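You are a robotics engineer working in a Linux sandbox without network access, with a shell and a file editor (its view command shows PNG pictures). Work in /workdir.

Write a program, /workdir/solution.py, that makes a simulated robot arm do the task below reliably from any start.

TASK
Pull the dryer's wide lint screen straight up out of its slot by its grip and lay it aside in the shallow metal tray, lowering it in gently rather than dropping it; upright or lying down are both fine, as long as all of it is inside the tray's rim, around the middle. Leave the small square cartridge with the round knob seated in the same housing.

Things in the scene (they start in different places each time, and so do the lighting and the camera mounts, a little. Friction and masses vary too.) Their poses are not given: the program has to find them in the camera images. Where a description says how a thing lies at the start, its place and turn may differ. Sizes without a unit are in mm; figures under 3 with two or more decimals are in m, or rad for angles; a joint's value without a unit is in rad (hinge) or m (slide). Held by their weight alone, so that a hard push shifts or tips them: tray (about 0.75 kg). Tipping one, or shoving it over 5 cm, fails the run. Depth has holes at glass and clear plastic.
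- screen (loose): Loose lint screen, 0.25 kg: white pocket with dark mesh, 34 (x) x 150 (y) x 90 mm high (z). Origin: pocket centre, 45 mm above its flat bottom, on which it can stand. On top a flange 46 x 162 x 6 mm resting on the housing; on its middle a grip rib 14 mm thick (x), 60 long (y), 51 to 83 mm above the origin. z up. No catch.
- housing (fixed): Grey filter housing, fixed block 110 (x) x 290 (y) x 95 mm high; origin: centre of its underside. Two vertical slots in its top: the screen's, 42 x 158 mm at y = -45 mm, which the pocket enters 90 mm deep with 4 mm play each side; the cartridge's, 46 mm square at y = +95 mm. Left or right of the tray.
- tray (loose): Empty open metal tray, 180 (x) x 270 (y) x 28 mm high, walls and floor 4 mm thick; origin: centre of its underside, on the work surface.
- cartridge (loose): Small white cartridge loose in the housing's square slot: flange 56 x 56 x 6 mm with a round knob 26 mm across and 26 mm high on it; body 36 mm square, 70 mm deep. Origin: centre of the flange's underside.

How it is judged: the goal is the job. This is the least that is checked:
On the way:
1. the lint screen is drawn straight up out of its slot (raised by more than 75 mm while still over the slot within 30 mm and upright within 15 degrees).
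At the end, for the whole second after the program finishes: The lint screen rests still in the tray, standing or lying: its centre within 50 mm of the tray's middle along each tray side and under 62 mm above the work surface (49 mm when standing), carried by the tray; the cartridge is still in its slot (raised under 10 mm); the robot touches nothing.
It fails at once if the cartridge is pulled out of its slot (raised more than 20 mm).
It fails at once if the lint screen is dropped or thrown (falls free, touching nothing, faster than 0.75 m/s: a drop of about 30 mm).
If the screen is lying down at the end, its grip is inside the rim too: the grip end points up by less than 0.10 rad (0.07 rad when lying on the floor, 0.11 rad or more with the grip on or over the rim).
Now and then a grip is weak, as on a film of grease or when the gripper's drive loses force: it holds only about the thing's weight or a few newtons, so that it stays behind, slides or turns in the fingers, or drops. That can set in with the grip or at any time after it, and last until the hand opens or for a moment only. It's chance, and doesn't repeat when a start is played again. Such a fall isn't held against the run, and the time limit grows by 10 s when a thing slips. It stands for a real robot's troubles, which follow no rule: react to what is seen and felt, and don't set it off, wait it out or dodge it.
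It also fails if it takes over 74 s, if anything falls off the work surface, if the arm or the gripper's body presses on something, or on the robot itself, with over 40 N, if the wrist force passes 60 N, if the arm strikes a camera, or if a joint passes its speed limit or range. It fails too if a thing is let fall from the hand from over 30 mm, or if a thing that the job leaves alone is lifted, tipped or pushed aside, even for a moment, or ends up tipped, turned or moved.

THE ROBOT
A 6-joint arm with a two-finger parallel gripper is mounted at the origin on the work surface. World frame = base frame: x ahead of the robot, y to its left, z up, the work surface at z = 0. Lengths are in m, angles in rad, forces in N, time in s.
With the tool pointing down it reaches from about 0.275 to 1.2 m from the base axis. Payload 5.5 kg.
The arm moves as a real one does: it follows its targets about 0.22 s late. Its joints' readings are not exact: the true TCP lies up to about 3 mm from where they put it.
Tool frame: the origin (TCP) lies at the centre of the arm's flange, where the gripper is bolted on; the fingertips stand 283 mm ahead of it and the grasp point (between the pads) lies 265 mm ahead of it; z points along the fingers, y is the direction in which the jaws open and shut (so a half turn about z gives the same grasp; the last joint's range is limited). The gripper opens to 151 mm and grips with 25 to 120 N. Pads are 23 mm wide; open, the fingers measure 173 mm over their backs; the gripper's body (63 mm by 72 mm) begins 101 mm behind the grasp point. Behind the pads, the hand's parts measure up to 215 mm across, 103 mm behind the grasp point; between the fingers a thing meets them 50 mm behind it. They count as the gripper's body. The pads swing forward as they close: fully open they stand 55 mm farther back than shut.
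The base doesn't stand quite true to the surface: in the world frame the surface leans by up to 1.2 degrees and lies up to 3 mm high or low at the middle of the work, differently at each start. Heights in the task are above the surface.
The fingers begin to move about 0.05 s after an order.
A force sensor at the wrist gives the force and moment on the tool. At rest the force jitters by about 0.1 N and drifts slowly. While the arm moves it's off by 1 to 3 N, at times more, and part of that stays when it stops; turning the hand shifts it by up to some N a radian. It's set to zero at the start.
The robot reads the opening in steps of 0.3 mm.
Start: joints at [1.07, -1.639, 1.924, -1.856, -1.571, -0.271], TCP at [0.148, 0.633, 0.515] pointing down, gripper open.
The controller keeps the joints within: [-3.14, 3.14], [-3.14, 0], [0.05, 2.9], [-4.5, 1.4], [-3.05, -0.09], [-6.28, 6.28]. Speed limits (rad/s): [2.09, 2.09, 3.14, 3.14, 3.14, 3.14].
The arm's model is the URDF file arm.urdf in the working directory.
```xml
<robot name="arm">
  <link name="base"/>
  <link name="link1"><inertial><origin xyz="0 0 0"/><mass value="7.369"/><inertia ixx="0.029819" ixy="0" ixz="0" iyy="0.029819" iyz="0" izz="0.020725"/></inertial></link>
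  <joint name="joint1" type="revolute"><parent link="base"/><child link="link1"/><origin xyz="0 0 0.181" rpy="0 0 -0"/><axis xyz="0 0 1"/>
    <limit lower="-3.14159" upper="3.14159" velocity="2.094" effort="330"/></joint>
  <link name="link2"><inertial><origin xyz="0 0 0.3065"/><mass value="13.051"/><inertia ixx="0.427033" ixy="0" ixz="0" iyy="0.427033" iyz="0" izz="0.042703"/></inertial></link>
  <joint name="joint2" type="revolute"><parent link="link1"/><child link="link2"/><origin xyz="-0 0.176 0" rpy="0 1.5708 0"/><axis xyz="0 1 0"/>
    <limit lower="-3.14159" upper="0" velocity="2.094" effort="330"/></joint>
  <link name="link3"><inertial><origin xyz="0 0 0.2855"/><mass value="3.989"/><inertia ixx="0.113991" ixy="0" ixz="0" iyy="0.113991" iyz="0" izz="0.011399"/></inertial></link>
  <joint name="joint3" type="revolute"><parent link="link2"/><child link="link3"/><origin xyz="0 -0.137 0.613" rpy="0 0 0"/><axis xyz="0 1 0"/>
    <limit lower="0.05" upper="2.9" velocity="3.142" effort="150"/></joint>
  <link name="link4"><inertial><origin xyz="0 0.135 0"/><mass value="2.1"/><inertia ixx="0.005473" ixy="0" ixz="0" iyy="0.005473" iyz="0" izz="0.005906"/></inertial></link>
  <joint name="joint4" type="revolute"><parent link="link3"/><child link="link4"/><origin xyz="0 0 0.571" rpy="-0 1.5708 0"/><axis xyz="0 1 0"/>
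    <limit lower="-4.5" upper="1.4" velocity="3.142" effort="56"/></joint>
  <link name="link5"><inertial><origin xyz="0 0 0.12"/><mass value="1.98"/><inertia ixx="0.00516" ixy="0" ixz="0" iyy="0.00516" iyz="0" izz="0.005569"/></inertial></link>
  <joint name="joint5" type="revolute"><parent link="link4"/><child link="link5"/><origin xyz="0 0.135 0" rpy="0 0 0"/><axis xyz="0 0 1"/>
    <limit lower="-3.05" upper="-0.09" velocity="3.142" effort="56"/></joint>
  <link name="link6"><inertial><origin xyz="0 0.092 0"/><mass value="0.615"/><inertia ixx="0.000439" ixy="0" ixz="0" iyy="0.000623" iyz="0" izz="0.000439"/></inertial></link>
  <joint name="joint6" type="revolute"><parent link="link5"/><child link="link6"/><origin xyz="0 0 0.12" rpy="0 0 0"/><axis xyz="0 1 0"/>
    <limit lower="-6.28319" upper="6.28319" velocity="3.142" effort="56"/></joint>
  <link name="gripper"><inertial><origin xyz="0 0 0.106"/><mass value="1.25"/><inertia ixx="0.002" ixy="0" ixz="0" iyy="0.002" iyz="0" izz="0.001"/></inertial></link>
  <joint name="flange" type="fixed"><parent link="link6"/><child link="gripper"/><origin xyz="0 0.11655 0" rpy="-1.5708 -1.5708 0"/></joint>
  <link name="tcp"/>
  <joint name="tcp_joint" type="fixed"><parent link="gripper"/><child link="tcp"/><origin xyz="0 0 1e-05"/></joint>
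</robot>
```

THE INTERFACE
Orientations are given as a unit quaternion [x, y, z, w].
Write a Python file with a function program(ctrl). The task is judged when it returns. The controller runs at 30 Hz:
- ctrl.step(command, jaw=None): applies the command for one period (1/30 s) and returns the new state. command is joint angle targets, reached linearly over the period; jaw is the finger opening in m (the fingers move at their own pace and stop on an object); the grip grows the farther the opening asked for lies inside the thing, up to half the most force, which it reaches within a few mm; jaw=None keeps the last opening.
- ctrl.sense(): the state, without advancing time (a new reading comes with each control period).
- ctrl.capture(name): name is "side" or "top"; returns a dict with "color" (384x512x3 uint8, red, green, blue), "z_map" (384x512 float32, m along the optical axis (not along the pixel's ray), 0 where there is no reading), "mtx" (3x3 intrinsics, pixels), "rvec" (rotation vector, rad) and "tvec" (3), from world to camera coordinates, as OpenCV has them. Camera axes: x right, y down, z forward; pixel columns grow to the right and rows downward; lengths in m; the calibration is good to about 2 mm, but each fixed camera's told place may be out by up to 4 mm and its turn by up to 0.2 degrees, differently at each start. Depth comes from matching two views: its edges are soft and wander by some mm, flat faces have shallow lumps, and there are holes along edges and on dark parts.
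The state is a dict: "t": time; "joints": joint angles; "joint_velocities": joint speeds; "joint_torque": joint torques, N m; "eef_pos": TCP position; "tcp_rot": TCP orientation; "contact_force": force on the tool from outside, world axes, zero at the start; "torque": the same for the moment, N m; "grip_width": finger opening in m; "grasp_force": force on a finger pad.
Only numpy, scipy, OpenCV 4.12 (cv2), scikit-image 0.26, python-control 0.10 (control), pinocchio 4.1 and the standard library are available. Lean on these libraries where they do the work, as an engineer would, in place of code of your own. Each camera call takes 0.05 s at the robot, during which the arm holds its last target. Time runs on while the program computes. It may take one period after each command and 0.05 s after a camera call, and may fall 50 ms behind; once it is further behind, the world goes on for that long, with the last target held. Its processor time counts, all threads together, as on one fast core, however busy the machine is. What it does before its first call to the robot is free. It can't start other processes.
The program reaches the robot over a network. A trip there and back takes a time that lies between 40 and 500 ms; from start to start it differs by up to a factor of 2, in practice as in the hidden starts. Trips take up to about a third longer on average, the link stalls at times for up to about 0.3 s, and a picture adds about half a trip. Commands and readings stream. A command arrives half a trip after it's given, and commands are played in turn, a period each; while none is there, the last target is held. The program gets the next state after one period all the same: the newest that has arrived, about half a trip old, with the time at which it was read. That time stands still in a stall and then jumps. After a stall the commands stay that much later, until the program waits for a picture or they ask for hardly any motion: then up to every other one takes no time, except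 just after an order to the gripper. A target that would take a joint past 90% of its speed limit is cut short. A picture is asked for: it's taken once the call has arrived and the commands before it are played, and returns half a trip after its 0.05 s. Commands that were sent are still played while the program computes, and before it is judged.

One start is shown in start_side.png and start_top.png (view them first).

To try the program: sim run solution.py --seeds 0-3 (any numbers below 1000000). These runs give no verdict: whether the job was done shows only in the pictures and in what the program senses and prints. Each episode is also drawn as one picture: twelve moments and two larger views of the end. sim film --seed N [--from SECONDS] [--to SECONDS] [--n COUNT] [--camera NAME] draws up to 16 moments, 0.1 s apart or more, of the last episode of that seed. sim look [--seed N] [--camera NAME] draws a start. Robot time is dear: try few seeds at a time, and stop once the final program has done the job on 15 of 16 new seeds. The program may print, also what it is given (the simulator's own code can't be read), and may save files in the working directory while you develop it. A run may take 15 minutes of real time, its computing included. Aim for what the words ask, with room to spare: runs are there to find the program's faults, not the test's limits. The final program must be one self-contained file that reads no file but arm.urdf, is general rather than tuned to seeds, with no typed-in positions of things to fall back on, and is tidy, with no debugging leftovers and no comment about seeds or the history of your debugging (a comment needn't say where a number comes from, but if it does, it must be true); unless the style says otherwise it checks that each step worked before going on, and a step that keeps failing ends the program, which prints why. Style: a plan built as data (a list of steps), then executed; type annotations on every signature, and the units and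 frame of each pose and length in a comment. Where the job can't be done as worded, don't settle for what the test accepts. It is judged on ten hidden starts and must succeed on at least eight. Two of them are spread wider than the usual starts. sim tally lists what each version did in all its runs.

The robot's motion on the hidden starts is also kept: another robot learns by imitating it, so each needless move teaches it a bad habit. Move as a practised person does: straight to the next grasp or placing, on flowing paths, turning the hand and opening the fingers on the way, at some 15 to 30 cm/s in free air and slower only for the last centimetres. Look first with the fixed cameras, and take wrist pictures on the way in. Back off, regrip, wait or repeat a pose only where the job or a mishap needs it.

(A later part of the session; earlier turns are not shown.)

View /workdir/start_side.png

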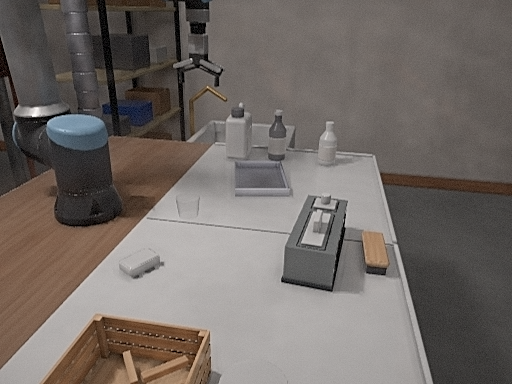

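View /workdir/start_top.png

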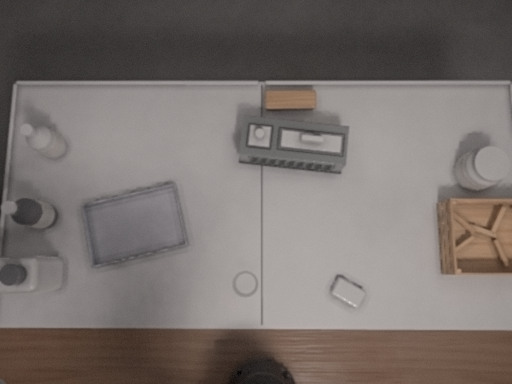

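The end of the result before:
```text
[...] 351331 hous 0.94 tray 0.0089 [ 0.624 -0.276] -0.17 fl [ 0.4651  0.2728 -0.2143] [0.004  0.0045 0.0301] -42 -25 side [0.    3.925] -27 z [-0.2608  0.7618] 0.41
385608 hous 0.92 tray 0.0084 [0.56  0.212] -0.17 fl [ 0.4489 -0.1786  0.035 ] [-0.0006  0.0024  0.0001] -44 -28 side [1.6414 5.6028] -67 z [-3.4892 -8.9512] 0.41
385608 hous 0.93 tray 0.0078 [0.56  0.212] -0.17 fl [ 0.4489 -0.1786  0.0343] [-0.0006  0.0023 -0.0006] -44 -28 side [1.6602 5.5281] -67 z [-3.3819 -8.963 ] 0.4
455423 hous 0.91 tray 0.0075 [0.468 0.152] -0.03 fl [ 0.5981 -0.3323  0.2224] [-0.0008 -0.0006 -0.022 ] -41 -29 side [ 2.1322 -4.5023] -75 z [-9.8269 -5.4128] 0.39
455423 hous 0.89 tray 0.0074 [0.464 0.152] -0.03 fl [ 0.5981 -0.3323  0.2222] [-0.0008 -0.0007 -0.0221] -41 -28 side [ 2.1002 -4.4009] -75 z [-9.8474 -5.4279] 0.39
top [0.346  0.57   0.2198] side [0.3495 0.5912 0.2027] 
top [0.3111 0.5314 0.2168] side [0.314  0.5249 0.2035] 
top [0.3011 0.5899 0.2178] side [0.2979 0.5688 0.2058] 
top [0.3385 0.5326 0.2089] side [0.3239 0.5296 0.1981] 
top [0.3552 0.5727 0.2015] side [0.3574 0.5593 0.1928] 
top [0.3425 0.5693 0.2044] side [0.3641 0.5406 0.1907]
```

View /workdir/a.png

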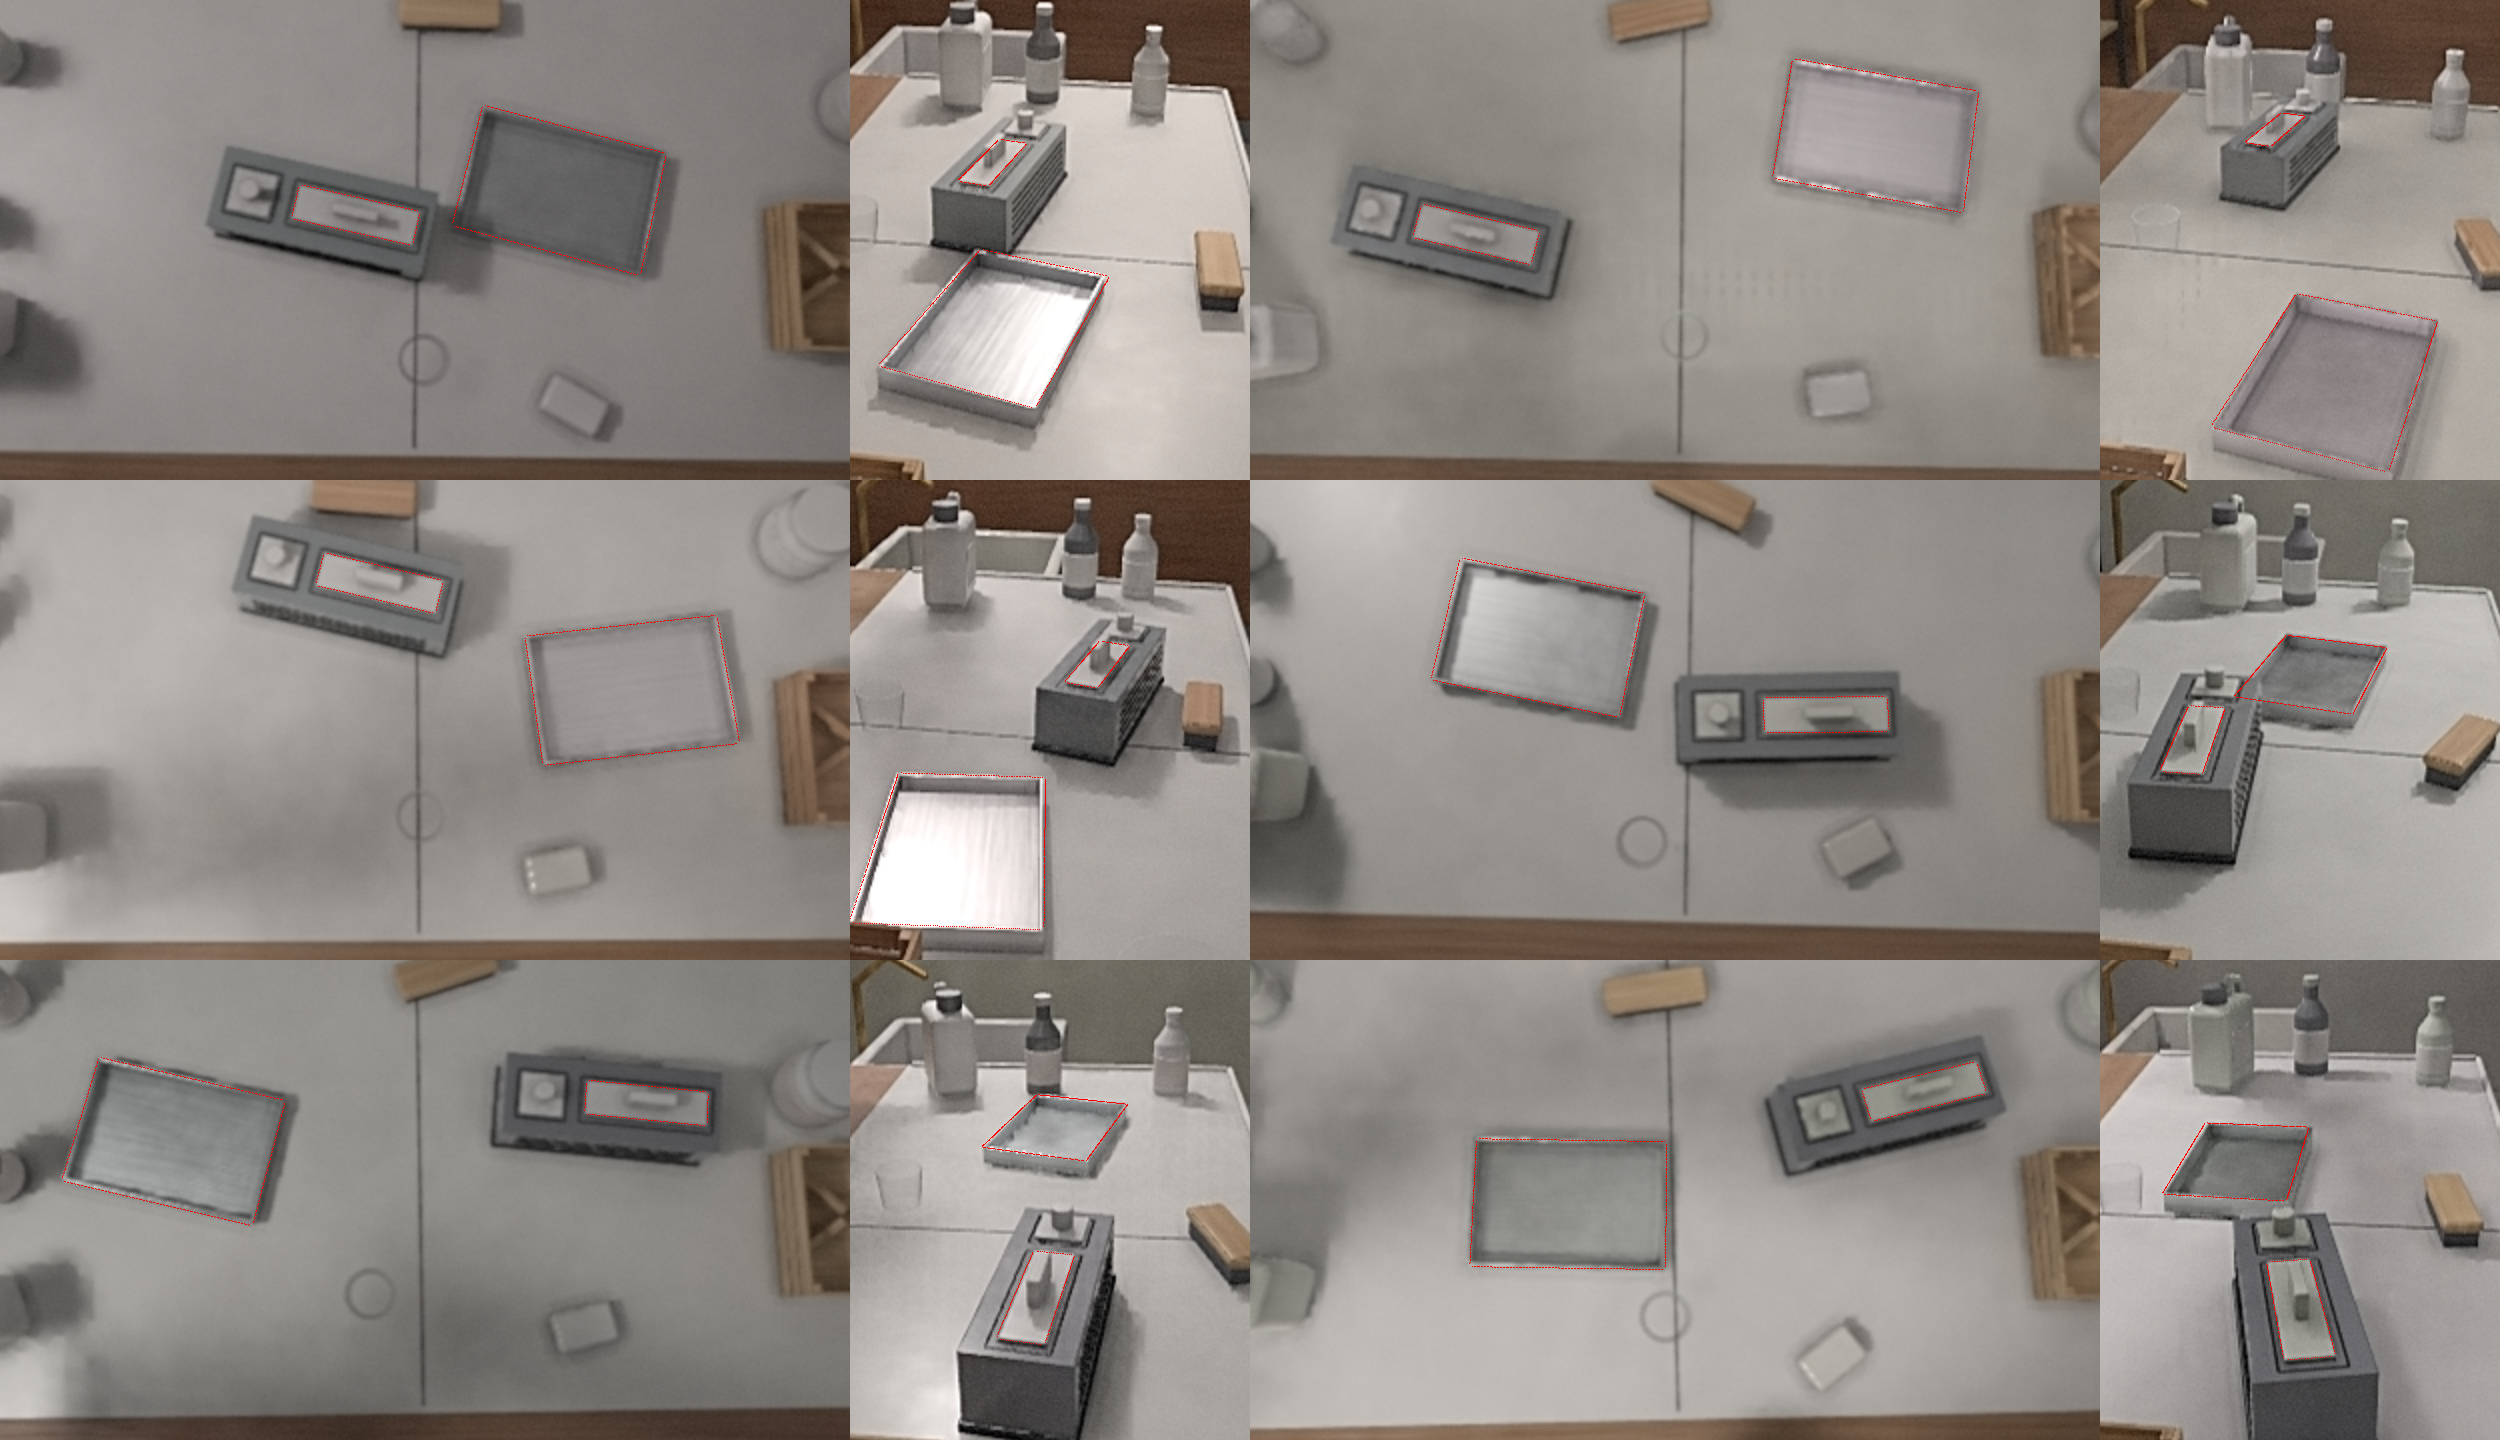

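```bash
cd /workdir; sed '/^if __name__/,$d' per.py > exp.py; cat >> exp.py <<'E'
import pickle
M=pin.buildModelFromUrdf('arm.urdf');D=M.createData();FID=M.getFrameId('tcp')
def ik(T,q):
    for _ in range(4):
        J=pin.computeFrameJacobian(M,D,q,FID);pin.framesForwardKinematics(M,D,q)
        q=q+np.linalg.solve(J,pin.log6(D.oMf[FID].actInv(T)).vector)
    return q
def program(ctrl):
    top,side=View(ctrl.capture('top')),View(ctrl.capture('side'));w=(top.plane()+side.plane())/2
    x=np.array([.6372,.049,-.243]);tr=np.array([.508,-.292,.1])
    s=ctrl.sense();S=dict(q=s['joints'].copy(),p=s['eef_pos'].copy(),R=Rotation.from_quat(s['tcp_rot']),j=.151);L=[];pics={}
    n=np.r_[-w[:2],1];n/=np.linalg.norm(n)
    def rot(a):
        y=np.array([np.cos(a),np.sin(a),0]);y-=n*(y@n);y/=np.linalg.norm(y);return Rotation.from_matrix(np.c_[np.cross(y,-n),y,-n])
    def go(name,p,R,T,j=None,lin=False,stop=None):
        p0,j0=S['p'],S['j'];sl=Slerp([0,1],Rotation.concatenate([S['R'],R]));N=int(T*30)
        for i in range(1,N+1):
            u=i/N;u=u if lin else min(1,u**3*(10-15*u+6*u*u))
            S['p']=p0+(p-p0)*u;S['R']=sl(u);S['q']=ik(pin.SE3(S['R'].as_matrix(),S['p']),S['q'])
            if j is not None:S['j']=j0+(j-j0)*u
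            s=ctrl.step(S['q'],S['j']);L.append((name,S['p'],S['j'],s))
            if stop and stop(s):return
    g=lift(x[:2],w,.101+.008)+n*.283;R=rot(x[2])
    go('up',S['p']+[0,0,.05],S['R'],.6);S['j']=.045
    go('over',g+n*.16,R,3);go('down',g,R,1.5);go('wait',g,R,.7)
    go('close',g,R,.5,.026,True);go('close',g,R,3,.006,True);go('wait',g,R,.7)
    go('lift',g+n*.15,R,1.8);go('wait',g+n*.15,R,.7)
    t=lift(tr[:2],w,.100+.008)+n*.283;R=rot(tr[2])
    go('carry',t+n*.15,R,2.5);go('low',t+n*.006,R,1.5);go('wait',S['p'],R,.7)
    pics['held']={k:ctrl.capture(k) for k in ('top','side')}
    f0=ctrl.sense()['contact_force'][2]
    go('touch',t-n*.008,R,4.5,lin=True,stop=lambda s:s['contact_force'][2]-f0>2);go('wait',S['p'],R,1)
    go('open',S['p'],R,3,.016,True);go('open',S['p'],R,.7,.045);go('away',S['p']+n*.1,R,1.2)
    pics['end']={k:ctrl.capture(k) for k in ('top','side')}
    pickle.dump((L,pics,t),open('data/exp.pkl','wb'))
E
sim run exp.py --seeds 0; python3 - <<'E'
import pickle,numpy as np
np.set_printoptions(precision=2,suppress=True,linewidth=200)
L,_,t=pickle.load(open('/workdir/data/exp.pkl','rb'));print(t*1e3)
for i,(n,p,j,s) in enumerate(L):
    if i%3==0: print(n,'%.2f'%s['t'],'z %.1f %.1f'%(p[2]*1e3,s['eef_pos'][2]*1e3),'j %.1f %.1f g %.1f'%(j*1e3,s['grip_width']*1e3,s['grasp_force']),s['contact_force'],s['torque'])
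E
```

```text
seed 0: ran (30.52 s)
  peaks (forces smoothed over 0.04 s; joint_speed as a share of its limit): {'wrist_N': 21.16, 'joint_speed': 0.44}
seed 0 drawn, picture: /workdir/pics/film_7_0.png
1 run
[ 508.64 -295.23  388.65]
up 0.96 z 515.3 515.2 j 151.0 150.7 g 0.0 [-0.12  0.08  0.3 ] [ 0.01 -0.   -0.  ]
up 1.05 z 519.0 515.2 j 151.0 150.7 g 0.0 [-0.12 -0.16 -0.05] [-0.01  0.01 -0.01]
up 1.19 z 530.1 515.2 j 151.0 150.7 g 0.0 [-0.15 -0.1   0.14] [-0.   -0.01 -0.  ]
up 1.29 z 545.4 515.2 j 151.0 150.7 g 0.0 [ 0.06 -0.13 -0.04] [ 0.   -0.02 -0.01]
up 1.38 z 558.5 515.2 j 151.0 150.7 g 0.0 [ 0.16 -0.07  0.02] [0.   0.   0.01]
up 1.46 z 564.6 515.4 j 151.0 150.7 g 0.0 [-0.04 -0.06 -0.61] [-0.   -0.02 -0.01]
over 1.58 z 565.2 518.5 j 45.0 150.7 g 0.0 [ 0.03  0.38 -0.76] [-0.01  0.    0.  ]
over 1.66 z 565.2 523.8 j 45.0 150.7 g 0.0 [ 0.28  0.06 -0.7 ] [ 0.   -0.01 -0.  ]
over 1.77 z 565.2 536.7 j 45.0 150.7 g 0.0 [-0.23  0.79 -0.36] [0.   0.01 0.01]
over 1.86 z 565.1 546.9 j 45.0 150.7 g 0.0 [ 0.31 -0.57  0.29] [0.01 0.01 0.01]
over 1.98 z 564.9 558.0 j 45.0 148.9 g 0.0 [ 0.04 -0.15  0.81] [ 0.    0.   -0.01]
over 2.09 z 564.7 562.4 j 45.0 136.5 g 0.0 [-0.08  0.07  0.09] [0.01 0.01 0.  ]
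over 2.19 z 564.4 564.0 j 45.0 121.5 g 0.0 [-0.39  0.17 -0.21] [ 0.01  0.02 -0.01]
over 2.26 z 564.0 564.5 j 45.0 109.7 g 0.0 [-0.2   0.44  0.02] [ 0.04  0.03 -0.01]
over 2.39 z 563.6 564.9 j 45.0 83.4 g 0.0 [-0.48  0.36 -0.79] [0.09 0.06 0.01]
over 2.48 z 563.1 564.9 j 45.0 70.0 g 0.0 [-0.75  0.75 -0.4 ] [ 0.09  0.08 -0.01]
over 2.59 z 562.5 564.9 j 45.0 51.3 g 0.0 [-0.99  0.68 -0.13] [ 0.12  0.09 -0.01]
over 2.66 z 561.9 564.7 j 45.0 45.2 g 0.0 [-0.54  0.81  0.01] [ 0.13  0.1  -0.  ]
over 2.78 z 561.2 564.5 j 45.0 45.0 g 0.0 [ 0.31  0.9  -1.04] [ 0.13  0.1  -0.  ]
over 2.86 z 560.5 564.3 j 45.0 45.0 g 0.0 [-0.64  0.44  0.29] [0.12 0.1  0.  ]
over 2.98 z 559.7 563.8 j 45.0 45.0 g 0.0 [-0.57 -0.03  0.4 ] [ 0.1   0.09 -0.  ]
over 3.08 z 559.0 563.4 j 45.0 45.0 g 0.0 [0.05 1.7  0.62] [ 0.1   0.09 -0.01]
over 3.14 z 558.2 563.1 j 45.0 45.0 g 0.0 [-0.48  0.75  0.18] [0.09 0.08 0.01]
over 3.29 z 557.5 562.2 j 45.0 45.0 g 0.0 [-0.14  0.33 -0.25] [0.07 0.04 0.  ]
over 3.35 z 556.8 561.8 j 45.0 45.0 g 0.0 [-0.69 -0.75  0.31] [ 0.06  0.05 -0.01]
over 3.47 z 556.2 560.9 j 45.0 45.0 g 0.0 [-0.33  0.27 -0.13] [ 0.04  0.02 -0.  ]
over 3.53 z 555.6 560.4 j 45.0 45.0 g 0.0 [ 0.73  0.31 -1.3 ] [ 0.02  0.03 -0.01]
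over 3.69 z 555.0 559.1 j 45.0 45.0 g 0.0 [-0.09 -0.69  0.23] [-0.01 -0.03  0.01]
over 3.75 z 554.6 558.6 j 45.0 45.0 g 0.0 [ 0.13  0.01 -0.28] [-0.02 -0.03 -0.  ]
over 3.89 z 554.2 557.7 j 45.0 45.0 g 0.0 [ 0.57 -0.07 -0.87] [-0.05 -0.06  0.02]
over 3.97 z 553.8 557.2 j 45.0 45.0 g 0.0 [-0.01 -0.31 -0.46] [-0.11 -0.07 -0.01]
over 4.08 z 553.6 556.5 j 45.0 45.0 g 0.0 [ 0.63 -1.42  0.23] [-0.09 -0.08  0.  ]
over 4.18 z 553.4 555.9 j 45.0 45.0 g 0.0 [ 1.01 -2.06  0.  ] [-0.16 -0.14  0.  ]
over 4.30 z 553.3 555.3 j 45.0 45.0 g 0.0 [ 0.61 -0.77  0.53] [-0.13 -0.09 -0.  ]
over 4.38 z 553.3 555.0 j 45.0 45.0 g 0.0 [-0.25  0.33  0.09] [-0.13 -0.1   0.01]
over 4.47 z 553.2 554.5 j 45.0 45.0 g 0.0 [ 0.82  0.25 -0.69] [-0.15 -0.12 -0.  ]
down 4.59 z 553.2 554.1 j 45.0 45.0 g 0.0 [ 0.94 -0.57 -0.61] [-0.16 -0.1  -0.  ]
down 4.65 z 552.3 553.9 j 45.0 45.0 g 0.0 [ 0.96 -0.52 -0.24] [-0.17 -0.11 -0.  ]
down 4.80 z 548.5 553.6 j 45.0 45.0 g 0.0 [ 0.3 -0.6 -0.3] [-0.13 -0.09  0.  ]
down 4.89 z 541.0 553.4 j 45.0 45.0 g 0.0 [ 0.5  -0.44 -0.01] [-0.12 -0.06  0.  ]
down 4.98 z 529.5 553.3 j 45.0 45.0 g 0.0 [ 0.51 -0.21 -0.02] [-0.1  -0.07  0.01]
down 5.09 z 514.2 553.1 j 45.0 45.0 g 0.0 [ 0.06 -0.01 -0.05] [-0.07 -0.03  0.01]
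down 5.18 z 496.2 552.3 j 45.0 45.0 g 0.0 [ 0.04 -0.21  0.15] [-0.05 -0.04  0.  ]
down 5.29 z 476.6 549.7 j 45.0 45.0 g 0.0 [ 0.07 -0.17  0.5 ] [-0.04 -0.02 -0.01]
down 5.39 z 456.7 544.8 j 45.0 45.0 g 0.0 [-0.24  0.34  0.53] [-0.03 -0.04  0.  ]
down 5.46 z 438.0 539.6 j 45.0 45.0 g 0.0 [-0.32 -0.24  0.52] [-0.06 -0.03  0.  ]
down 5.59 z 421.7 526.2 j 45.0 45.0 g 0.0 [-0.66  0.37  1.13] [-0.05 -0.02  0.  ]
down 5.68 z 408.9 513.6 j 45.0 45.0 g 0.0 [0.48 0.42 1.41] [-0.04 -0.02 -0.  ]
down 5.79 z 400.0 495.4 j 45.0 45.0 g 0.0 [ 0.26 -0.81  0.99] [-0.03 -0.03 -0.01]
down 5.90 z 395.1 475.3 j 45.0 45.0 g 0.0 [ 0.02 -0.92  0.8 ] [-0.04 -0.02 -0.01]
down 5.99 z 393.4 457.9 j 45.0 45.0 g 0.0 [0.71 0.67 0.12] [-0.03 -0.    0.02]
wait 6.05 z 393.3 447.3 j 45.0 45.0 g 0.0 [-0.    0.01  0.03] [-0.04 -0.    0.01]
wait 6.20 z 393.3 423.4 j 45.0 45.0 g 0.0 [-0.1  -0.01 -0.21] [-0.05 -0.01 -0.  ]
wait 6.29 z 393.3 412.1 j 45.0 45.0 g 0.0 [-0.56 -0.6  -0.23] [-0.04 -0.02  0.01]
wait 6.38 z 393.3 403.8 j 45.0 45.0 g 0.0 [-0.08 -0.07 -0.59] [-0.03 -0.02  0.03]
wait 6.47 z 393.3 398.9 j 45.0 45.0 g 0.0 [-0.41 -0.08 -0.36] [-0.02 -0.02 -0.  ]
wait 6.58 z 393.3 395.5 j 45.0 45.0 g 0.0 [-0.28 -0.04 -0.29] [-0.03 -0.01 -0.01]
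wait 6.65 z 393.3 394.4 j 45.0 45.0 g 0.0 [ 0.04 -0.01 -0.25] [-0.03 -0.02 -0.01]
close 6.80 z 393.3 393.6 j 43.7 45.0 g 0.0 [-0.07  0.17  0.24] [-0.04 -0.    0.01]
close 6.88 z 393.3 393.4 j 39.9 45.0 g 0.0 [-0.14  0.19  0.04] [-0.04 -0.02 -0.  ]
close 6.99 z 393.3 393.3 j 36.1 45.0 g 0.0 [0.15 0.26 0.17] [-0.04 -0.03 -0.01]
close 7.09 z 393.3 393.3 j 32.3 45.0 g 0.0 [-0.24  0.28 -0.03] [-0.02  0.   -0.02]
close 7.19 z 393.3 393.3 j 28.5 43.9 g 0.0 [0.04 0.16 0.17] [-0.03 -0.01  0.  ]
close 7.29 z 393.3 393.3 j 25.8 40.2 g 0.0 [-0.2   0.44 -0.07] [-0.03 -0.02 -0.01]
close 7.39 z 393.3 393.3 j 25.1 37.3 g 0.0 [-0.1   0.15  0.12] [-0.04 -0.03 -0.  ]
close 7.48 z 393.3 393.3 j 24.4 33.9 g 0.0 [0.03 0.28 0.01] [-0.04 -0.02  0.  ]
close 7.58 z 393.3 393.3 j 23.8 30.2 g 0.0 [-0.05  0.23  0.02] [-0.03 -0.01 -0.01]
close 7.69 z 393.3 393.3 j 23.1 26.0 g 0.0 [0.24 0.36 0.03] [-0.03 -0.01  0.  ]
close 7.78 z 393.3 393.3 j 22.4 25.2 g 0.0 [ 0.01  0.17 -0.25] [-0.03 -0.03  0.01]
close 7.86 z 393.3 393.3 j 21.8 25.0 g 0.0 [-0.14  0.08  0.03] [-0.02 -0.03 -0.  ]
close 7.99 z 393.3 393.3 j 21.1 24.2 g 0.0 [-0.04  0.06 -0.  ] [-0.03 -0.01  0.  ]
close 8.07 z 393.3 393.3 j 20.4 23.7 g 0.0 [0.13 0.32 0.04] [-0.04 -0.01 -0.01]
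close 8.18 z 393.3 393.3 j 19.8 22.9 g 0.0 [0.01 0.06 0.13] [-0.03 -0.02 -0.  ]
close 8.29 z 393.3 393.3 j 19.1 22.1 g 0.0 [-0.05  0.28 -0.04] [-0.04  0.    0.01]
close 8.40 z 393.3 393.3 j 18.4 21.3 g 0.0 [-0.02  0.02 -0.02] [-0.03 -0.    0.01]
close 8.50 z 393.3 393.3 j 17.8 20.8 g 0.0 [0.15 0.3  0.02] [-0.04 -0.02  0.  ]
close 8.57 z 393.3 393.3 j 17.1 20.3 g 0.0 [-0.07  0.05  0.07] [-0.03 -0.02  0.  ]
close 8.68 z 393.3 393.3 j 16.4 19.5 g 0.0 [-0.11  0.21 -0.03] [-0.05 -0.02  0.  ]
close 8.78 z 393.3 393.3 j 15.8 18.9 g 0.0 [ 0.01  0.3  -0.02] [-0.05 -0.01 -0.01]
close 8.89 z 393.3 393.3 j 15.1 18.1 g 0.0 [-0.12  0.17  0.15] [-0.05 -0.   -0.01]
close 9.00 z 393.3 393.2 j 14.4 17.4 g 0.0 [-0.06  0.21 -0.01] [-0.03 -0.02 -0.  ]
close 9.08 z 393.3 393.3 j 13.8 16.8 g 0.0 [-0.18  0.24  0.09] [-0.04 -0.03  0.01]
close 9.18 z 393.3 393.3 j 13.1 16.0 g 0.0 [-0.18  0.16  0.12] [-0.03 -0.01 -0.  ]
close 9.29 z 393.3 393.3 j 12.4 15.5 g 0.0 [ 0.11  0.14 -0.1 ] [-0.04 -0.01  0.01]
close 9.38 z 393.3 393.3 j 11.8 14.7 g 0.7 [-1.13  0.54  1.12] [0.06 0.47 0.  ]
close 9.45 z 393.3 393.2 j 11.1 14.5 g 1.9 [-3.77  0.78  3.3 ] [ 0.22  1.41 -0.01]
close 9.53 z 393.3 393.2 j 10.4 13.9 g 3.7 [-3.92  0.58  4.06] [ 0.18  1.52 -0.04]
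close 9.69 z 393.3 393.4 j 9.8 13.2 g 17.5 [-4.85  0.94  6.59] [ 0.22  1.87 -0.08]
close 9.78 z 393.3 393.4 j 9.1 12.9 g 23.8 [-5.62  0.68  6.95] [ 0.25  2.07 -0.07]
close 9.88 z 393.3 393.5 j 8.4 12.4 g 34.2 [-6.9   0.74  9.61] [ 0.31  2.62 -0.05]
close 9.97 z 393.3 393.5 j 7.8 12.1 g 41.1 [-7.55  0.89 10.07] [ 0.32  2.83 -0.03]
close 10.10 z 393.3 393.6 j 7.1 11.6 g 52.1 [-8.86  0.89 12.52] [ 0.38  3.37 -0.03]
close 10.20 z 393.3 393.7 j 6.4 11.3 g 59.5 [-9.57  0.96 13.61] [ 0.41  3.66 -0.04]
wait 10.30 z 393.3 393.7 j 6.0 11.3 g 59.5 [-9.37  0.97 13.65] [ 0.4   3.58 -0.04]
wait 10.38 z 393.3 393.7 j 6.0 11.3 g 59.5 [-9.25  1.07 13.68] [ 0.41  3.58 -0.03]
wait 10.49 z 393.3 393.7 j 6.0 11.3 g 59.5 [-9.49  0.88 13.44] [ 0.41  3.59 -0.05]
wait 10.59 z 393.3 393.7 j 6.0 11.3 g 59.5 [-9.19  1.13 13.65] [ 0.41  3.58 -0.04]
wait 10.66 z 393.3 393.7 j 6.0 11.3 g 59.5 [-9.14  0.92 13.52] [ 0.4   3.59 -0.04]
wait 10.79 z 393.3 393.7 j 6.0 11.3 g 59.5 [-9.42  1.   13.44] [ 0.42  3.59 -0.04]
wait 10.90 z 393.3 393.7 j 6.0 11.3 g 59.5 [-9.3   1.17 13.72] [ 0.42  3.57 -0.05]
lift 10.95 z 393.3 393.7 j 6.0 11.3 g 59.5 [-9.37  1.09 13.57] [ 0.41  3.59 -0.04]
lift 11.09 z 393.8 393.7 j 6.0 11.3 g 59.5 [-9.33  1.25 13.62] [ 0.41  3.58 -0.04]
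lift 11.16 z 395.9 393.7 j 6.0 11.3 g 59.5 [-9.54  1.04 13.63] [ 0.4   3.57 -0.05]
lift 11.28 z 400.3 393.7 j 6.0 11.3 g 59.5 [-9.55  1.06 13.47] [ 0.4   3.58 -0.04]
lift 11.38 z 407.3 393.7 j 6.0 11.3 g 59.5 [-9.51  0.98 13.48] [ 0.41  3.57 -0.05]
lift 11.49 z 417.0 393.7 j 6.0 11.0 g 59.6 [-7.56  0.86 10.12] [ 0.33  2.84 -0.04]
lift 11.58 z 429.0 393.9 j 6.0 11.0 g 60.0 [-1.59  0.12  0.27] [ 0.02  0.55 -0.04]
lift 11.66 z 442.8 394.3 j 6.0 11.0 g 60.1 [-0.02 -0.11 -3.37] [-0.03 -0.01 -0.  ]
lift 11.79 z 457.9 397.7 j 6.0 11.0 g 60.1 [ 0.06 -0.03 -4.01] [-0.01 -0.03  0.01]
lift 11.89 z 473.4 402.9 j 6.0 11.0 g 60.1 [ 0.41 -0.51 -4.18] [-0.03 -0.03  0.  ]
lift 11.96 z 488.8 407.7 j 6.0 11.0 g 60.1 [ 0.59 -0.07 -4.03] [-0.03 -0.03  0.  ]
lift 12.09 z 503.1 420.4 j 6.0 11.0 g 60.1 [ 0.51  0.26 -3.82] [-0.04 -0.01 -0.  ]
lift 12.19 z 515.8 432.5 j 6.0 11.0 g 60.1 [-0.01 -0.27 -3.62] [-0.04 -0.02  0.  ]
lift 12.28 z 526.2 443.8 j 6.0 11.0 g 60.1 [-0.12  0.62 -3.7 ] [-0.03 -0.02 -0.02]
lift 12.39 z 534.1 460.9 j 6.0 11.0 g 60.1 [-0.43  0.51 -3.83] [-0.02 -0.02  0.  ]
lift 12.48 z 539.4 474.7 j 6.0 11.0 g 60.1 [-0.31  0.72 -2.84] [-0.03 -0.03  0.  ]
lift 12.59 z 542.2 490.6 j 6.0 11.0 g 60.1 [-0.28  0.56 -3.07] [-0.04 -0.03  0.01]
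lift 12.68 z 543.2 503.1 j 6.0 11.0 g 60.1 [-0.23 -0.28 -3.09] [-0.02 -0.03  0.  ]
wait 12.77 z 543.2 513.3 j 6.0 11.0 g 60.1 [-0.32 -0.01 -2.64] [-0.03 -0.01 -0.01]
wait 12.89 z 543.2 525.8 j 6.0 11.0 g 60.1 [-0.3  -0.14 -2.82] [-0.04 -0.03 -0.02]
wait 12.99 z 543.2 533.1 j 6.0 11.0 g 60.1 [ 0.02 -0.38 -2.55] [-0.03 -0.02 -0.02]
wait 13.07 z 543.2 537.3 j 6.0 11.0 g 60.1 [ 0.38  0.2  -2.94] [-0.03 -0.03  0.01]
wait 13.20 z 543.2 540.8 j 6.0 11.0 g 60.1 [ 0.    0.18 -2.65] [-0.03 -0.04  0.  ]
wait 13.28 z 543.2 541.8 j 6.0 11.0 g 60.1 [-0.1   0.09 -3.45] [-0.05 -0.03 -0.02]
wait 13.33 z 543.2 542.3 j 6.0 11.0 g 60.1 [-0.16  0.05 -3.26] [-0.04 -0.02 -0.02]
carry 13.47 z 543.2 542.7 j 6.0 11.0 g 60.1 [-0.3  -0.03 -3.25] [-0.02 -0.02  0.02]
carry 13.58 z 543.2 542.8 j 6.0 11.0 g 60.1 [-0.16  0.21 -3.15] [-0.03 -0.   -0.01]
carry 13.69 z 543.2 542.9 j 6.0 11.0 g 60.1 [ 0.    0.27 -3.07] [-0.04 -0.02 -0.  ]
carry 13.78 z 543.2 542.9 j 6.0 11.0 g 60.1 [-0.14  0.28 -3.2 ] [-0.03 -0.03 -0.  ]
carry 13.87 z 543.1 542.9 j 6.0 11.0 g 60.1 [-0.2   0.04 -3.16] [-0.04 -0.01  0.01]
carry 13.95 z 542.9 542.9 j 6.0 11.0 g 60.1 [-0.3   0.21 -3.19] [-0.04 -0.02 -0.  ]
carry 14.10 z 542.7 542.9 j 6.0 11.0 g 60.1 [-0.23  0.46 -2.84] [ 0.   -0.03  0.01]
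carry 14.18 z 542.5 542.9 j 6.0 11.0 g 60.1 [-0.13  0.58 -3.16] [ 0.01 -0.03  0.01]
carry 14.26 z 542.3 542.8 j 6.0 11.0 g 60.1 [ 0.09  0.4  -3.44] [ 0.08 -0.06 -0.01]
carry 14.38 z 542.0 542.8 j 6.0 11.0 g 60.1 [ 0.27  0.33 -2.91] [ 0.1  -0.07  0.  ]
carry 14.49 z 541.7 542.7 j 6.0 11.0 g 60.1 [ 0.26  1.1  -3.07] [ 0.1  -0.08 -0.  ]
carry 14.59 z 541.3 542.6 j 6.0 11.0 g 60.2 [ 0.4   1.15 -3.39] [ 0.11 -0.08 -0.  ]
carry 14.65 z 541.0 542.5 j 6.0 11.0 g 60.2 [-0.09  0.53 -2.99] [ 0.1  -0.1  -0.01]
carry 14.78 z 540.7 542.2 j 6.0 11.0 g 60.2 [ 0.07  0.84 -2.46] [ 0.09 -0.07 -0.  ]
carry 14.88 z 540.3 542.0 j 6.0 11.0 g 60.2 [-0.48 -0.08 -3.94] [ 0.07 -0.07 -0.  ]
carry 14.97 z 540.0 541.8 j 6.0 11.0 g 60.2 [-0.47  0.62 -2.66] [ 0.06 -0.04  0.01]
carry 15.09 z 539.7 541.4 j 6.0 11.0 g 60.2 [-0.87  1.23 -3.05] [ 0.04 -0.04  0.01]
carry 15.19 z 539.4 541.1 j 6.0 11.0 g 60.1 [ 0.43  0.47 -2.85] [-0.08 -0.    0.  ]
carry 15.27 z 539.2 540.8 j 6.0 11.0 g 60.1 [-0.2   0.39 -3.43] [ 0.   -0.03  0.  ]
carry 15.39 z 539.0 540.4 j 6.0 11.0 g 60.2 [ 0.04 -0.71 -2.77] [-0.04 -0.   -0.  ]
carry 15.49 z 538.9 540.0 j 6.0 11.0 g 60.1 [-0.93 -0.15 -2.69] [-0.09  0.    0.01]
carry 15.59 z 538.8 539.7 j 6.0 11.0 g 60.1 [-0.42 -0.81 -2.96] [-0.11  0.01  0.01]
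carry 15.69 z 538.7 539.4 j 6.0 11.0 g 60.1 [-0.39 -0.76 -3.78] [-0.13  0.02  0.  ]
carry 15.76 z 538.6 539.2 j 6.0 11.0 g 60.1 [ 0.2  -0.34 -3.27] [-0.15  0.03 -0.  ]
carry 15.87 z 538.6 539.0 j 6.0 11.0 g 60.1 [-0.42  0.15 -3.57] [-0.17  0.04  0.01]
low 16.00 z 538.6 538.7 j 6.0 11.0 g 60.1 [-0.99 -0.46 -2.66] [-0.19  0.05  0.  ]
low 16.10 z 537.8 538.5 j 6.0 11.0 g 60.1 [-0.49 -0.46 -3.09] [-0.18  0.05  0.  ]
low 16.18 z 534.4 538.4 j 6.0 11.0 g 60.1 [-1.06 -0.7  -2.98] [-0.17  0.06 -0.  ]
low 16.26 z 527.6 538.4 j 6.0 11.0 g 60.1 [-0.81 -0.49 -3.34] [-0.18  0.06 -0.01]
low 16.39 z 517.2 538.3 j 6.0 11.0 g 60.1 [-1.22 -0.49 -3.02] [-0.11  0.06  0.  ]
low 16.48 z 503.5 538.3 j 6.0 11.0 g 60.1 [-0.61 -0.13 -3.22] [-0.08  0.05  0.01]
low 16.59 z 487.3 537.6 j 6.0 11.0 g 60.1 [-0.9  -0.04 -3.04] [-0.06 -0.   -0.  ]
low 16.69 z 469.6 535.3 j 6.0 11.0 g 60.1 [-1.22  0.46 -3.04] [-0.05  0.01 -0.  ]
low 16.79 z 451.8 531.3 j 6.0 11.0 g 60.1 [-0.83  0.   -2.74] [-0.06 -0.02 -0.01]
low 16.90 z 434.9 523.7 j 6.0 11.0 g 60.1 [-0.14  0.26 -2.28] [-0.04 -0.    0.01]
low 16.99 z 420.3 514.0 j 6.0 11.0 g 60.1 [-0.7  -0.17 -2.3 ] [-0.06  0.02  0.01]
low 17.08 z 408.7 501.9 j 6.0 11.0 g 60.1 [-0.61 -0.35 -1.74] [-0.07 -0.    0.02]
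low 17.20 z 400.7 483.7 j 6.0 11.0 g 60.1 [-0.46 -0.47 -3.08] [-0.06 -0.01  0.01]
low 17.25 z 396.3 475.3 j 6.0 11.0 g 60.1 [-1.12  0.04 -2.64] [-0.03  0.    0.01]
low 17.36 z 394.8 456.8 j 6.0 11.0 g 60.1 [-1.19 -0.35 -3.49] [-0.04  0.   -0.  ]
wait 17.49 z 394.6 435.3 j 6.0 11.0 g 60.1 [-0.55  0.37 -4.11] [-0.04  0.01  0.01]
wait 17.59 z 394.6 421.4 j 6.0 11.0 g 60.1 [-0.89  0.64 -4.08] [-0.05  0.02  0.  ]
wait 17.68 z 394.6 412.2 j 6.0 11.0 g 60.1 [-1.24  0.61 -3.87] [-0.06 -0.02  0.01]
wait 17.79 z 394.6 402.8 j 6.0 11.0 g 60.1 [-0.86 -0.08 -3.77] [-0.03 -0.   -0.  ]
wait 17.89 z 394.6 398.2 j 6.0 11.0 g 60.1 [-0.68  0.72 -3.64] [-0.05 -0.   -0.  ]
wait 17.98 z 394.6 396.1 j 6.0 11.0 g 60.1 [-1.07  0.3  -3.39] [-0.05  0.   -0.  ]
wait 18.08 z 394.6 395.1 j 6.0 11.0 g 60.1 [-0.6   0.21 -3.34] [-0.03 -0.01 -0.  ]
touch 19.31 z 394.5 394.4 j 6.0 11.0 g 60.1 [-0.67  0.06 -3.08] [-0.06 -0.01 -0.  ]
touch 19.40 z 394.2 394.3 j 6.0 11.0 g 60.1 [-0.88 -0.13 -3.04] [-0.03  0.01  0.  ]
touch 19.54 z 393.9 394.3 j 6.0 11.0 g 60.1 [-0.76 -0.1  -3.01] [-0.06  0.02 -0.01]
touch 19.62 z 393.6 394.3 j 6.0 11.0 g 60.1 [-0.69  0.1  -2.95] [-0.05  0.    0.  ]
touch 19.74 z 393.3 394.3 j 6.0 11.0 g 60.1 [-0.89 -0.03 -3.  ] [-0.03 -0.01 -0.01]
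touch 19.82 z 393.0 394.3 j 6.0 11.0 g 60.1 [-0.86  0.1  -3.05] [-0.05 -0.01  0.01]
touch 19.95 z 392.7 394.0 j 6.0 11.0 g 60.1 [-0.87 -0.05 -2.97] [-0.04 -0.   -0.01]
touch 20.03 z 392.4 393.8 j 6.0 11.0 g 60.1 [-0.67  0.03 -3.06] [-0.03 -0.01 -0.01]
touch 20.14 z 392.1 393.5 j 6.0 11.0 g 60.1 [-0.87 -0.1  -2.98] [-0.03  0.01 -0.01]
touch 20.24 z 391.7 393.1 j 6.0 11.0 g 60.1 [-0.84  0.18 -2.87] [-0.04 -0.    0.01]
touch 20.34 z 391.4 392.8 j 6.0 11.0 g 60.1 [-0.62 -0.04 -3.01] [-0.04  0.01  0.02]
touch 20.44 z 391.1 392.5 j 6.0 11.0 g 60.1 [-0.59  0.28 -3.08] [-0.05 -0.    0.02]
touch 20.52 z 390.8 392.3 j 6.0 11.0 g 60.1 [-0.83  0.04 -3.05] [-0.06  0.    0.01]
touch 20.64 z 390.5 392.0 j 6.0 11.0 g 60.1 [-0.57 -0.19 -3.1 ] [-0.05  0.   -0.01]
touch 20.75 z 390.2 391.7 j 6.0 11.0 g 60.1 [-0.65  0.08 -3.08] [-0.03  0.   -0.  ]
touch 20.80 z 389.9 391.5 j 6.0 11.0 g 60.1 [-0.62  0.03 -3.09] [-0.04 -0.01 -0.01]
touch 20.95 z 389.6 391.1 j 6.0 11.0 g 60.1 [-0.76  0.26 -2.97] [-0.05 -0.01  0.01]
touch 21.02 z 389.3 390.9 j 6.0 11.0 g 60.1 [-0.94  0.25 -2.97] [-0.05  0.01 -0.01]
touch 21.14 z 388.9 390.5 j 6.0 11.0 g 60.1 [-0.89  0.25 -2.89] [-0.04  0.    0.  ]
touch 21.23 z 388.6 390.2 j 6.0 11.0 g 60.1 [-0.53  0.18 -3.05] [-0.06 -0.   -0.01]
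touch 21.32 z 388.3 389.9 j 6.0 11.0 g 60.1 [-0.87  0.39 -3.44] [-0.03  0.01  0.  ]
touch 21.43 z 388.0 389.6 j 6.0 11.0 g 60.1 [-0.85  0.14 -3.11] [-0.03  0.01  0.02]
touch 21.52 z 387.7 389.3 j 6.0 11.0 g 60.2 [-0.81  0.53 -2.51] [-0.04 -0.02  0.01]
touch 21.64 z 387.4 389.1 j 6.0 11.0 g 60.7 [-1.35  1.12  0.87] [ 0.17  0.2  -0.  ]
wait 21.72 z 387.4 389.0 j 6.0 11.0 g 61.2 [-1.43  1.19  3.52] [ 0.25  0.36 -0.  ]
wait 21.82 z 387.4 389.0 j 6.0 11.0 g 61.8 [-1.99  1.83  7.26] [ 0.48  0.56 -0.01]
wait 21.95 z 387.4 388.9 j 6.0 11.0 g 62.6 [-2.87  2.46 12.15] [0.83 0.81 0.01]
wait 22.05 z 387.4 388.9 j 6.0 11.0 g 63.2 [-3.36  3.09 15.99] [1.07 1.01 0.01]
wait 22.14 z 387.4 388.8 j 6.0 11.0 g 63.6 [-3.41  3.55 18.56] [1.24 1.17 0.01]
wait 22.15 z 387.4 388.8 j 6.0 11.0 g 63.6 [-3.82  3.63 18.47] [ 1.24  1.18 -0.01]
wait 22.15 z 387.4 388.8 j 6.0 11.0 g 63.6 [-3.82  3.63 18.47] [ 1.24  1.18 -0.01]
wait 22.38 z 387.4 388.8 j 6.0 11.0 g 63.9 [-3.82  3.7  20.36] [1.36 1.26 0.01]
wait 22.54 z 387.4 388.8 j 6.0 11.0 g 63.9 [-3.73  3.57 20.47] [ 1.38  1.26 -0.01]
wait 22.63 z 387.4 388.8 j 6.0 11.0 g 63.9 [-3.85  3.87 20.48] [ 1.41  1.28 -0.02]
open 22.74 z 387.4 388.8 j 6.3 11.0 g 64.0 [-3.87  3.77 20.78] [1.39 1.27 0.01]
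open 22.84 z 387.4 388.8 j 6.7 11.0 g 64.0 [-3.83  3.85 20.65] [1.4  1.28 0.01]
open 22.92 z 387.4 388.8 j 7.0 11.0 g 64.0 [-3.86  3.85 20.62] [1.4  1.28 0.  ]
open 22.98 z 387.4 388.8 j 7.3 11.0 g 64.0 [-3.83  3.89 20.66] [1.41 1.29 0.01]
open 23.14 z 387.4 388.8 j 7.7 11.0 g 64.0 [-3.88  4.09 20.54] [1.39 1.29 0.01]
open 23.23 z 387.4 388.8 j 8.0 11.0 g 64.0 [-4.04  4.16 20.66] [ 1.4   1.28 -0.  ]
open 23.32 z 387.4 388.8 j 8.3 11.0 g 64.0 [-3.88  3.99 20.74] [1.4  1.29 0.  ]
open 23.43 z 387.4 388.8 j 8.7 11.0 g 64.0 [-3.68  3.83 20.66] [1.41 1.27 0.01]
open 23.53 z 387.4 388.8 j 9.0 11.0 g 64.0 [-4.02  4.04 20.66] [1.4  1.29 0.01]
open 23.64 z 387.4 388.8 j 9.3 11.0 g 64.0 [-3.92  3.83 20.77] [ 1.41  1.29 -0.01]
open 23.74 z 387.4 388.8 j 9.7 11.0 g 64.0 [-3.82  3.91 20.59] [1.42 1.28 0.01]
open 23.81 z 387.4 388.8 j 10.0 11.0 g 64.0 [-4.05  3.95 20.73] [1.4  1.3  0.01]
open 23.94 z 387.4 388.8 j 10.3 11.0 g 64.0 [-3.66  4.   20.89] [1.42 1.27 0.  ]
open 24.04 z 387.4 388.8 j 10.7 11.0 g 64.0 [-3.99  3.92 20.62] [1.41 1.29 0.  ]
open 24.06 z 387.4 388.8 j 11.0 11.0 g 64.0 [-3.93  3.83 20.63] [1.4  1.29 0.  ]
open 24.06 z 387.4 388.8 j 11.3 11.0 g 64.0 [-3.93  3.83 20.63] [1.4  1.29 0.  ]
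open 24.30 z 387.4 388.8 j 11.7 11.0 g 64.0 [-3.81  3.78 20.66] [1.41 1.29 0.01]
open 24.45 z 387.4 388.8 j 12.0 11.0 g 64.0 [-3.79  3.86 20.53] [1.4  1.29 0.01]
open 24.52 z 387.4 388.8 j 12.3 11.0 g 64.0 [-3.91  3.91 20.67] [1.4  1.28 0.  ]
open 24.64 z 387.4 388.8 j 12.7 11.0 g 62.9 [-3.72  3.69 20.14] [1.34 1.19 0.01]
open 24.74 z 387.4 388.8 j 13.0 11.3 g 57.4 [-3.53  2.9  19.  ] [ 1.11  1.06 -0.02]
open 24.82 z 387.4 388.7 j 13.3 11.6 g 52.4 [-2.92  2.63 16.97] [0.87 0.89 0.01]
open 24.94 z 387.4 388.7 j 13.7 11.8 g 45.8 [-2.55  2.05 16.28] [ 0.71  0.75 -0.01]
open 25.01 z 387.4 388.6 j 14.0 12.1 g 41.8 [-2.62  1.73 15.77] [0.55 0.63 0.01]
open 25.11 z 387.4 388.6 j 14.3 12.4 g 35.7 [-1.92  1.1  14.06] [0.35 0.44 0.  ]
open 25.24 z 387.4 388.5 j 14.7 12.9 g 27.4 [-1.19  0.31 12.72] [0.04 0.15 0.01]
open 25.34 z 387.4 388.5 j 15.0 13.2 g 21.1 [-0.72 -0.07 11.25] [-0.17 -0.06 -0.03]
open 25.43 z 387.4 388.4 j 15.3 13.4 g 15.0 [-0.09 -0.86 10.18] [-0.46 -0.29  0.01]
open 25.53 z 387.4 388.4 j 15.7 13.7 g 8.4 [ 0.26 -1.33  8.99] [-0.67 -0.53 -0.02]
open 25.64 z 387.4 388.2 j 16.0 13.9 g 1.5 [ 0.08 -0.53  2.69] [-0.35 -0.42 -0.02]
open 25.72 z 387.4 387.7 j 16.7 14.2 g 0.3 [-0.58  0.24  0.35] [-0.13 -0.26 -0.  ]
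open 25.81 z 387.4 387.5 j 20.2 14.5 g 0.3 [-0.28 -0.22  0.59] [-0.18 -0.21 -0.03]
open 25.94 z 387.4 387.4 j 26.7 15.0 g 0.1 [-0.67 -0.03  0.22] [-0.08 -0.04  0.  ]
open 26.02 z 387.4 387.4 j 34.3 15.3 g 0.0 [-1.03  0.22  0.28] [-0.04  0.02 -0.01]
open 26.13 z 387.4 387.4 j 40.8 15.5 g 0.0 [-1.02  0.11  0.09] [-0.04  0.02  0.  ]
open 26.24 z 387.4 387.4 j 44.3 16.0 g 0.0 [-0.95  0.1   0.31] [-0.03  0.01  0.  ]
open 26.31 z 387.4 387.4 j 45.0 16.3 g 0.0 [-0.76 -0.03  0.15] [-0.04  0.01  0.02]
away 26.44 z 387.9 387.4 j 45.0 20.0 g 0.0 [-0.72  0.18  0.35] [-0.04  0.01 -0.  ]
away 26.50 z 390.9 387.4 j 45.0 23.4 g 0.0 [-0.88  0.2   0.48] [-0.05  0.03 -0.02]
away 26.63 z 397.7 387.4 j 45.0 33.1 g 0.0 [-0.76  0.23  0.13] [-0.03  0.02 -0.01]
away 26.72 z 408.4 387.4 j 45.0 38.7 g 0.0 [-0.68  0.12  0.28] [-0.05  0.01 -0.  ]
away 26.84 z 422.0 387.4 j 45.0 44.2 g 0.0 [-0.85  0.09  0.4 ] [-0.05  0.01  0.01]
away 26.92 z 437.4 387.4 j 45.0 45.0 g 0.0 [-0.79  0.08  0.31] [-0.05  0.02  0.01]
away 26.92 z 452.7 387.4 j 45.0 45.0 g 0.0 [-0.79  0.08  0.31] [-0.05  0.02  0.01]
away 27.14 z 466.4 388.0 j 45.0 45.0 g 0.0 [-0.77 -0.13 -0.3 ] [-0.04 -0.   -0.01]
away 27.24 z 477.0 390.2 j 45.0 45.0 g 0.0 [-0.83  0.37 -0.48] [-0.04  0.01  0.  ]
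away 27.32 z 483.8 394.2 j 45.0 45.0 g 0.0 [-0.39  0.59 -0.65] [-0.04  0.02  0.01]
away 27.40 z 486.9 399.7 j 45.0 45.0 g 0.0 [-0.81  0.06 -0.43] [-0.03  0.02 -0.  ]
away 27.52 z 487.4 411.9 j 45.0 45.0 g 0.0 [-0.28  0.72 -0.08] [-0.04  0.01 -0.  ]
```

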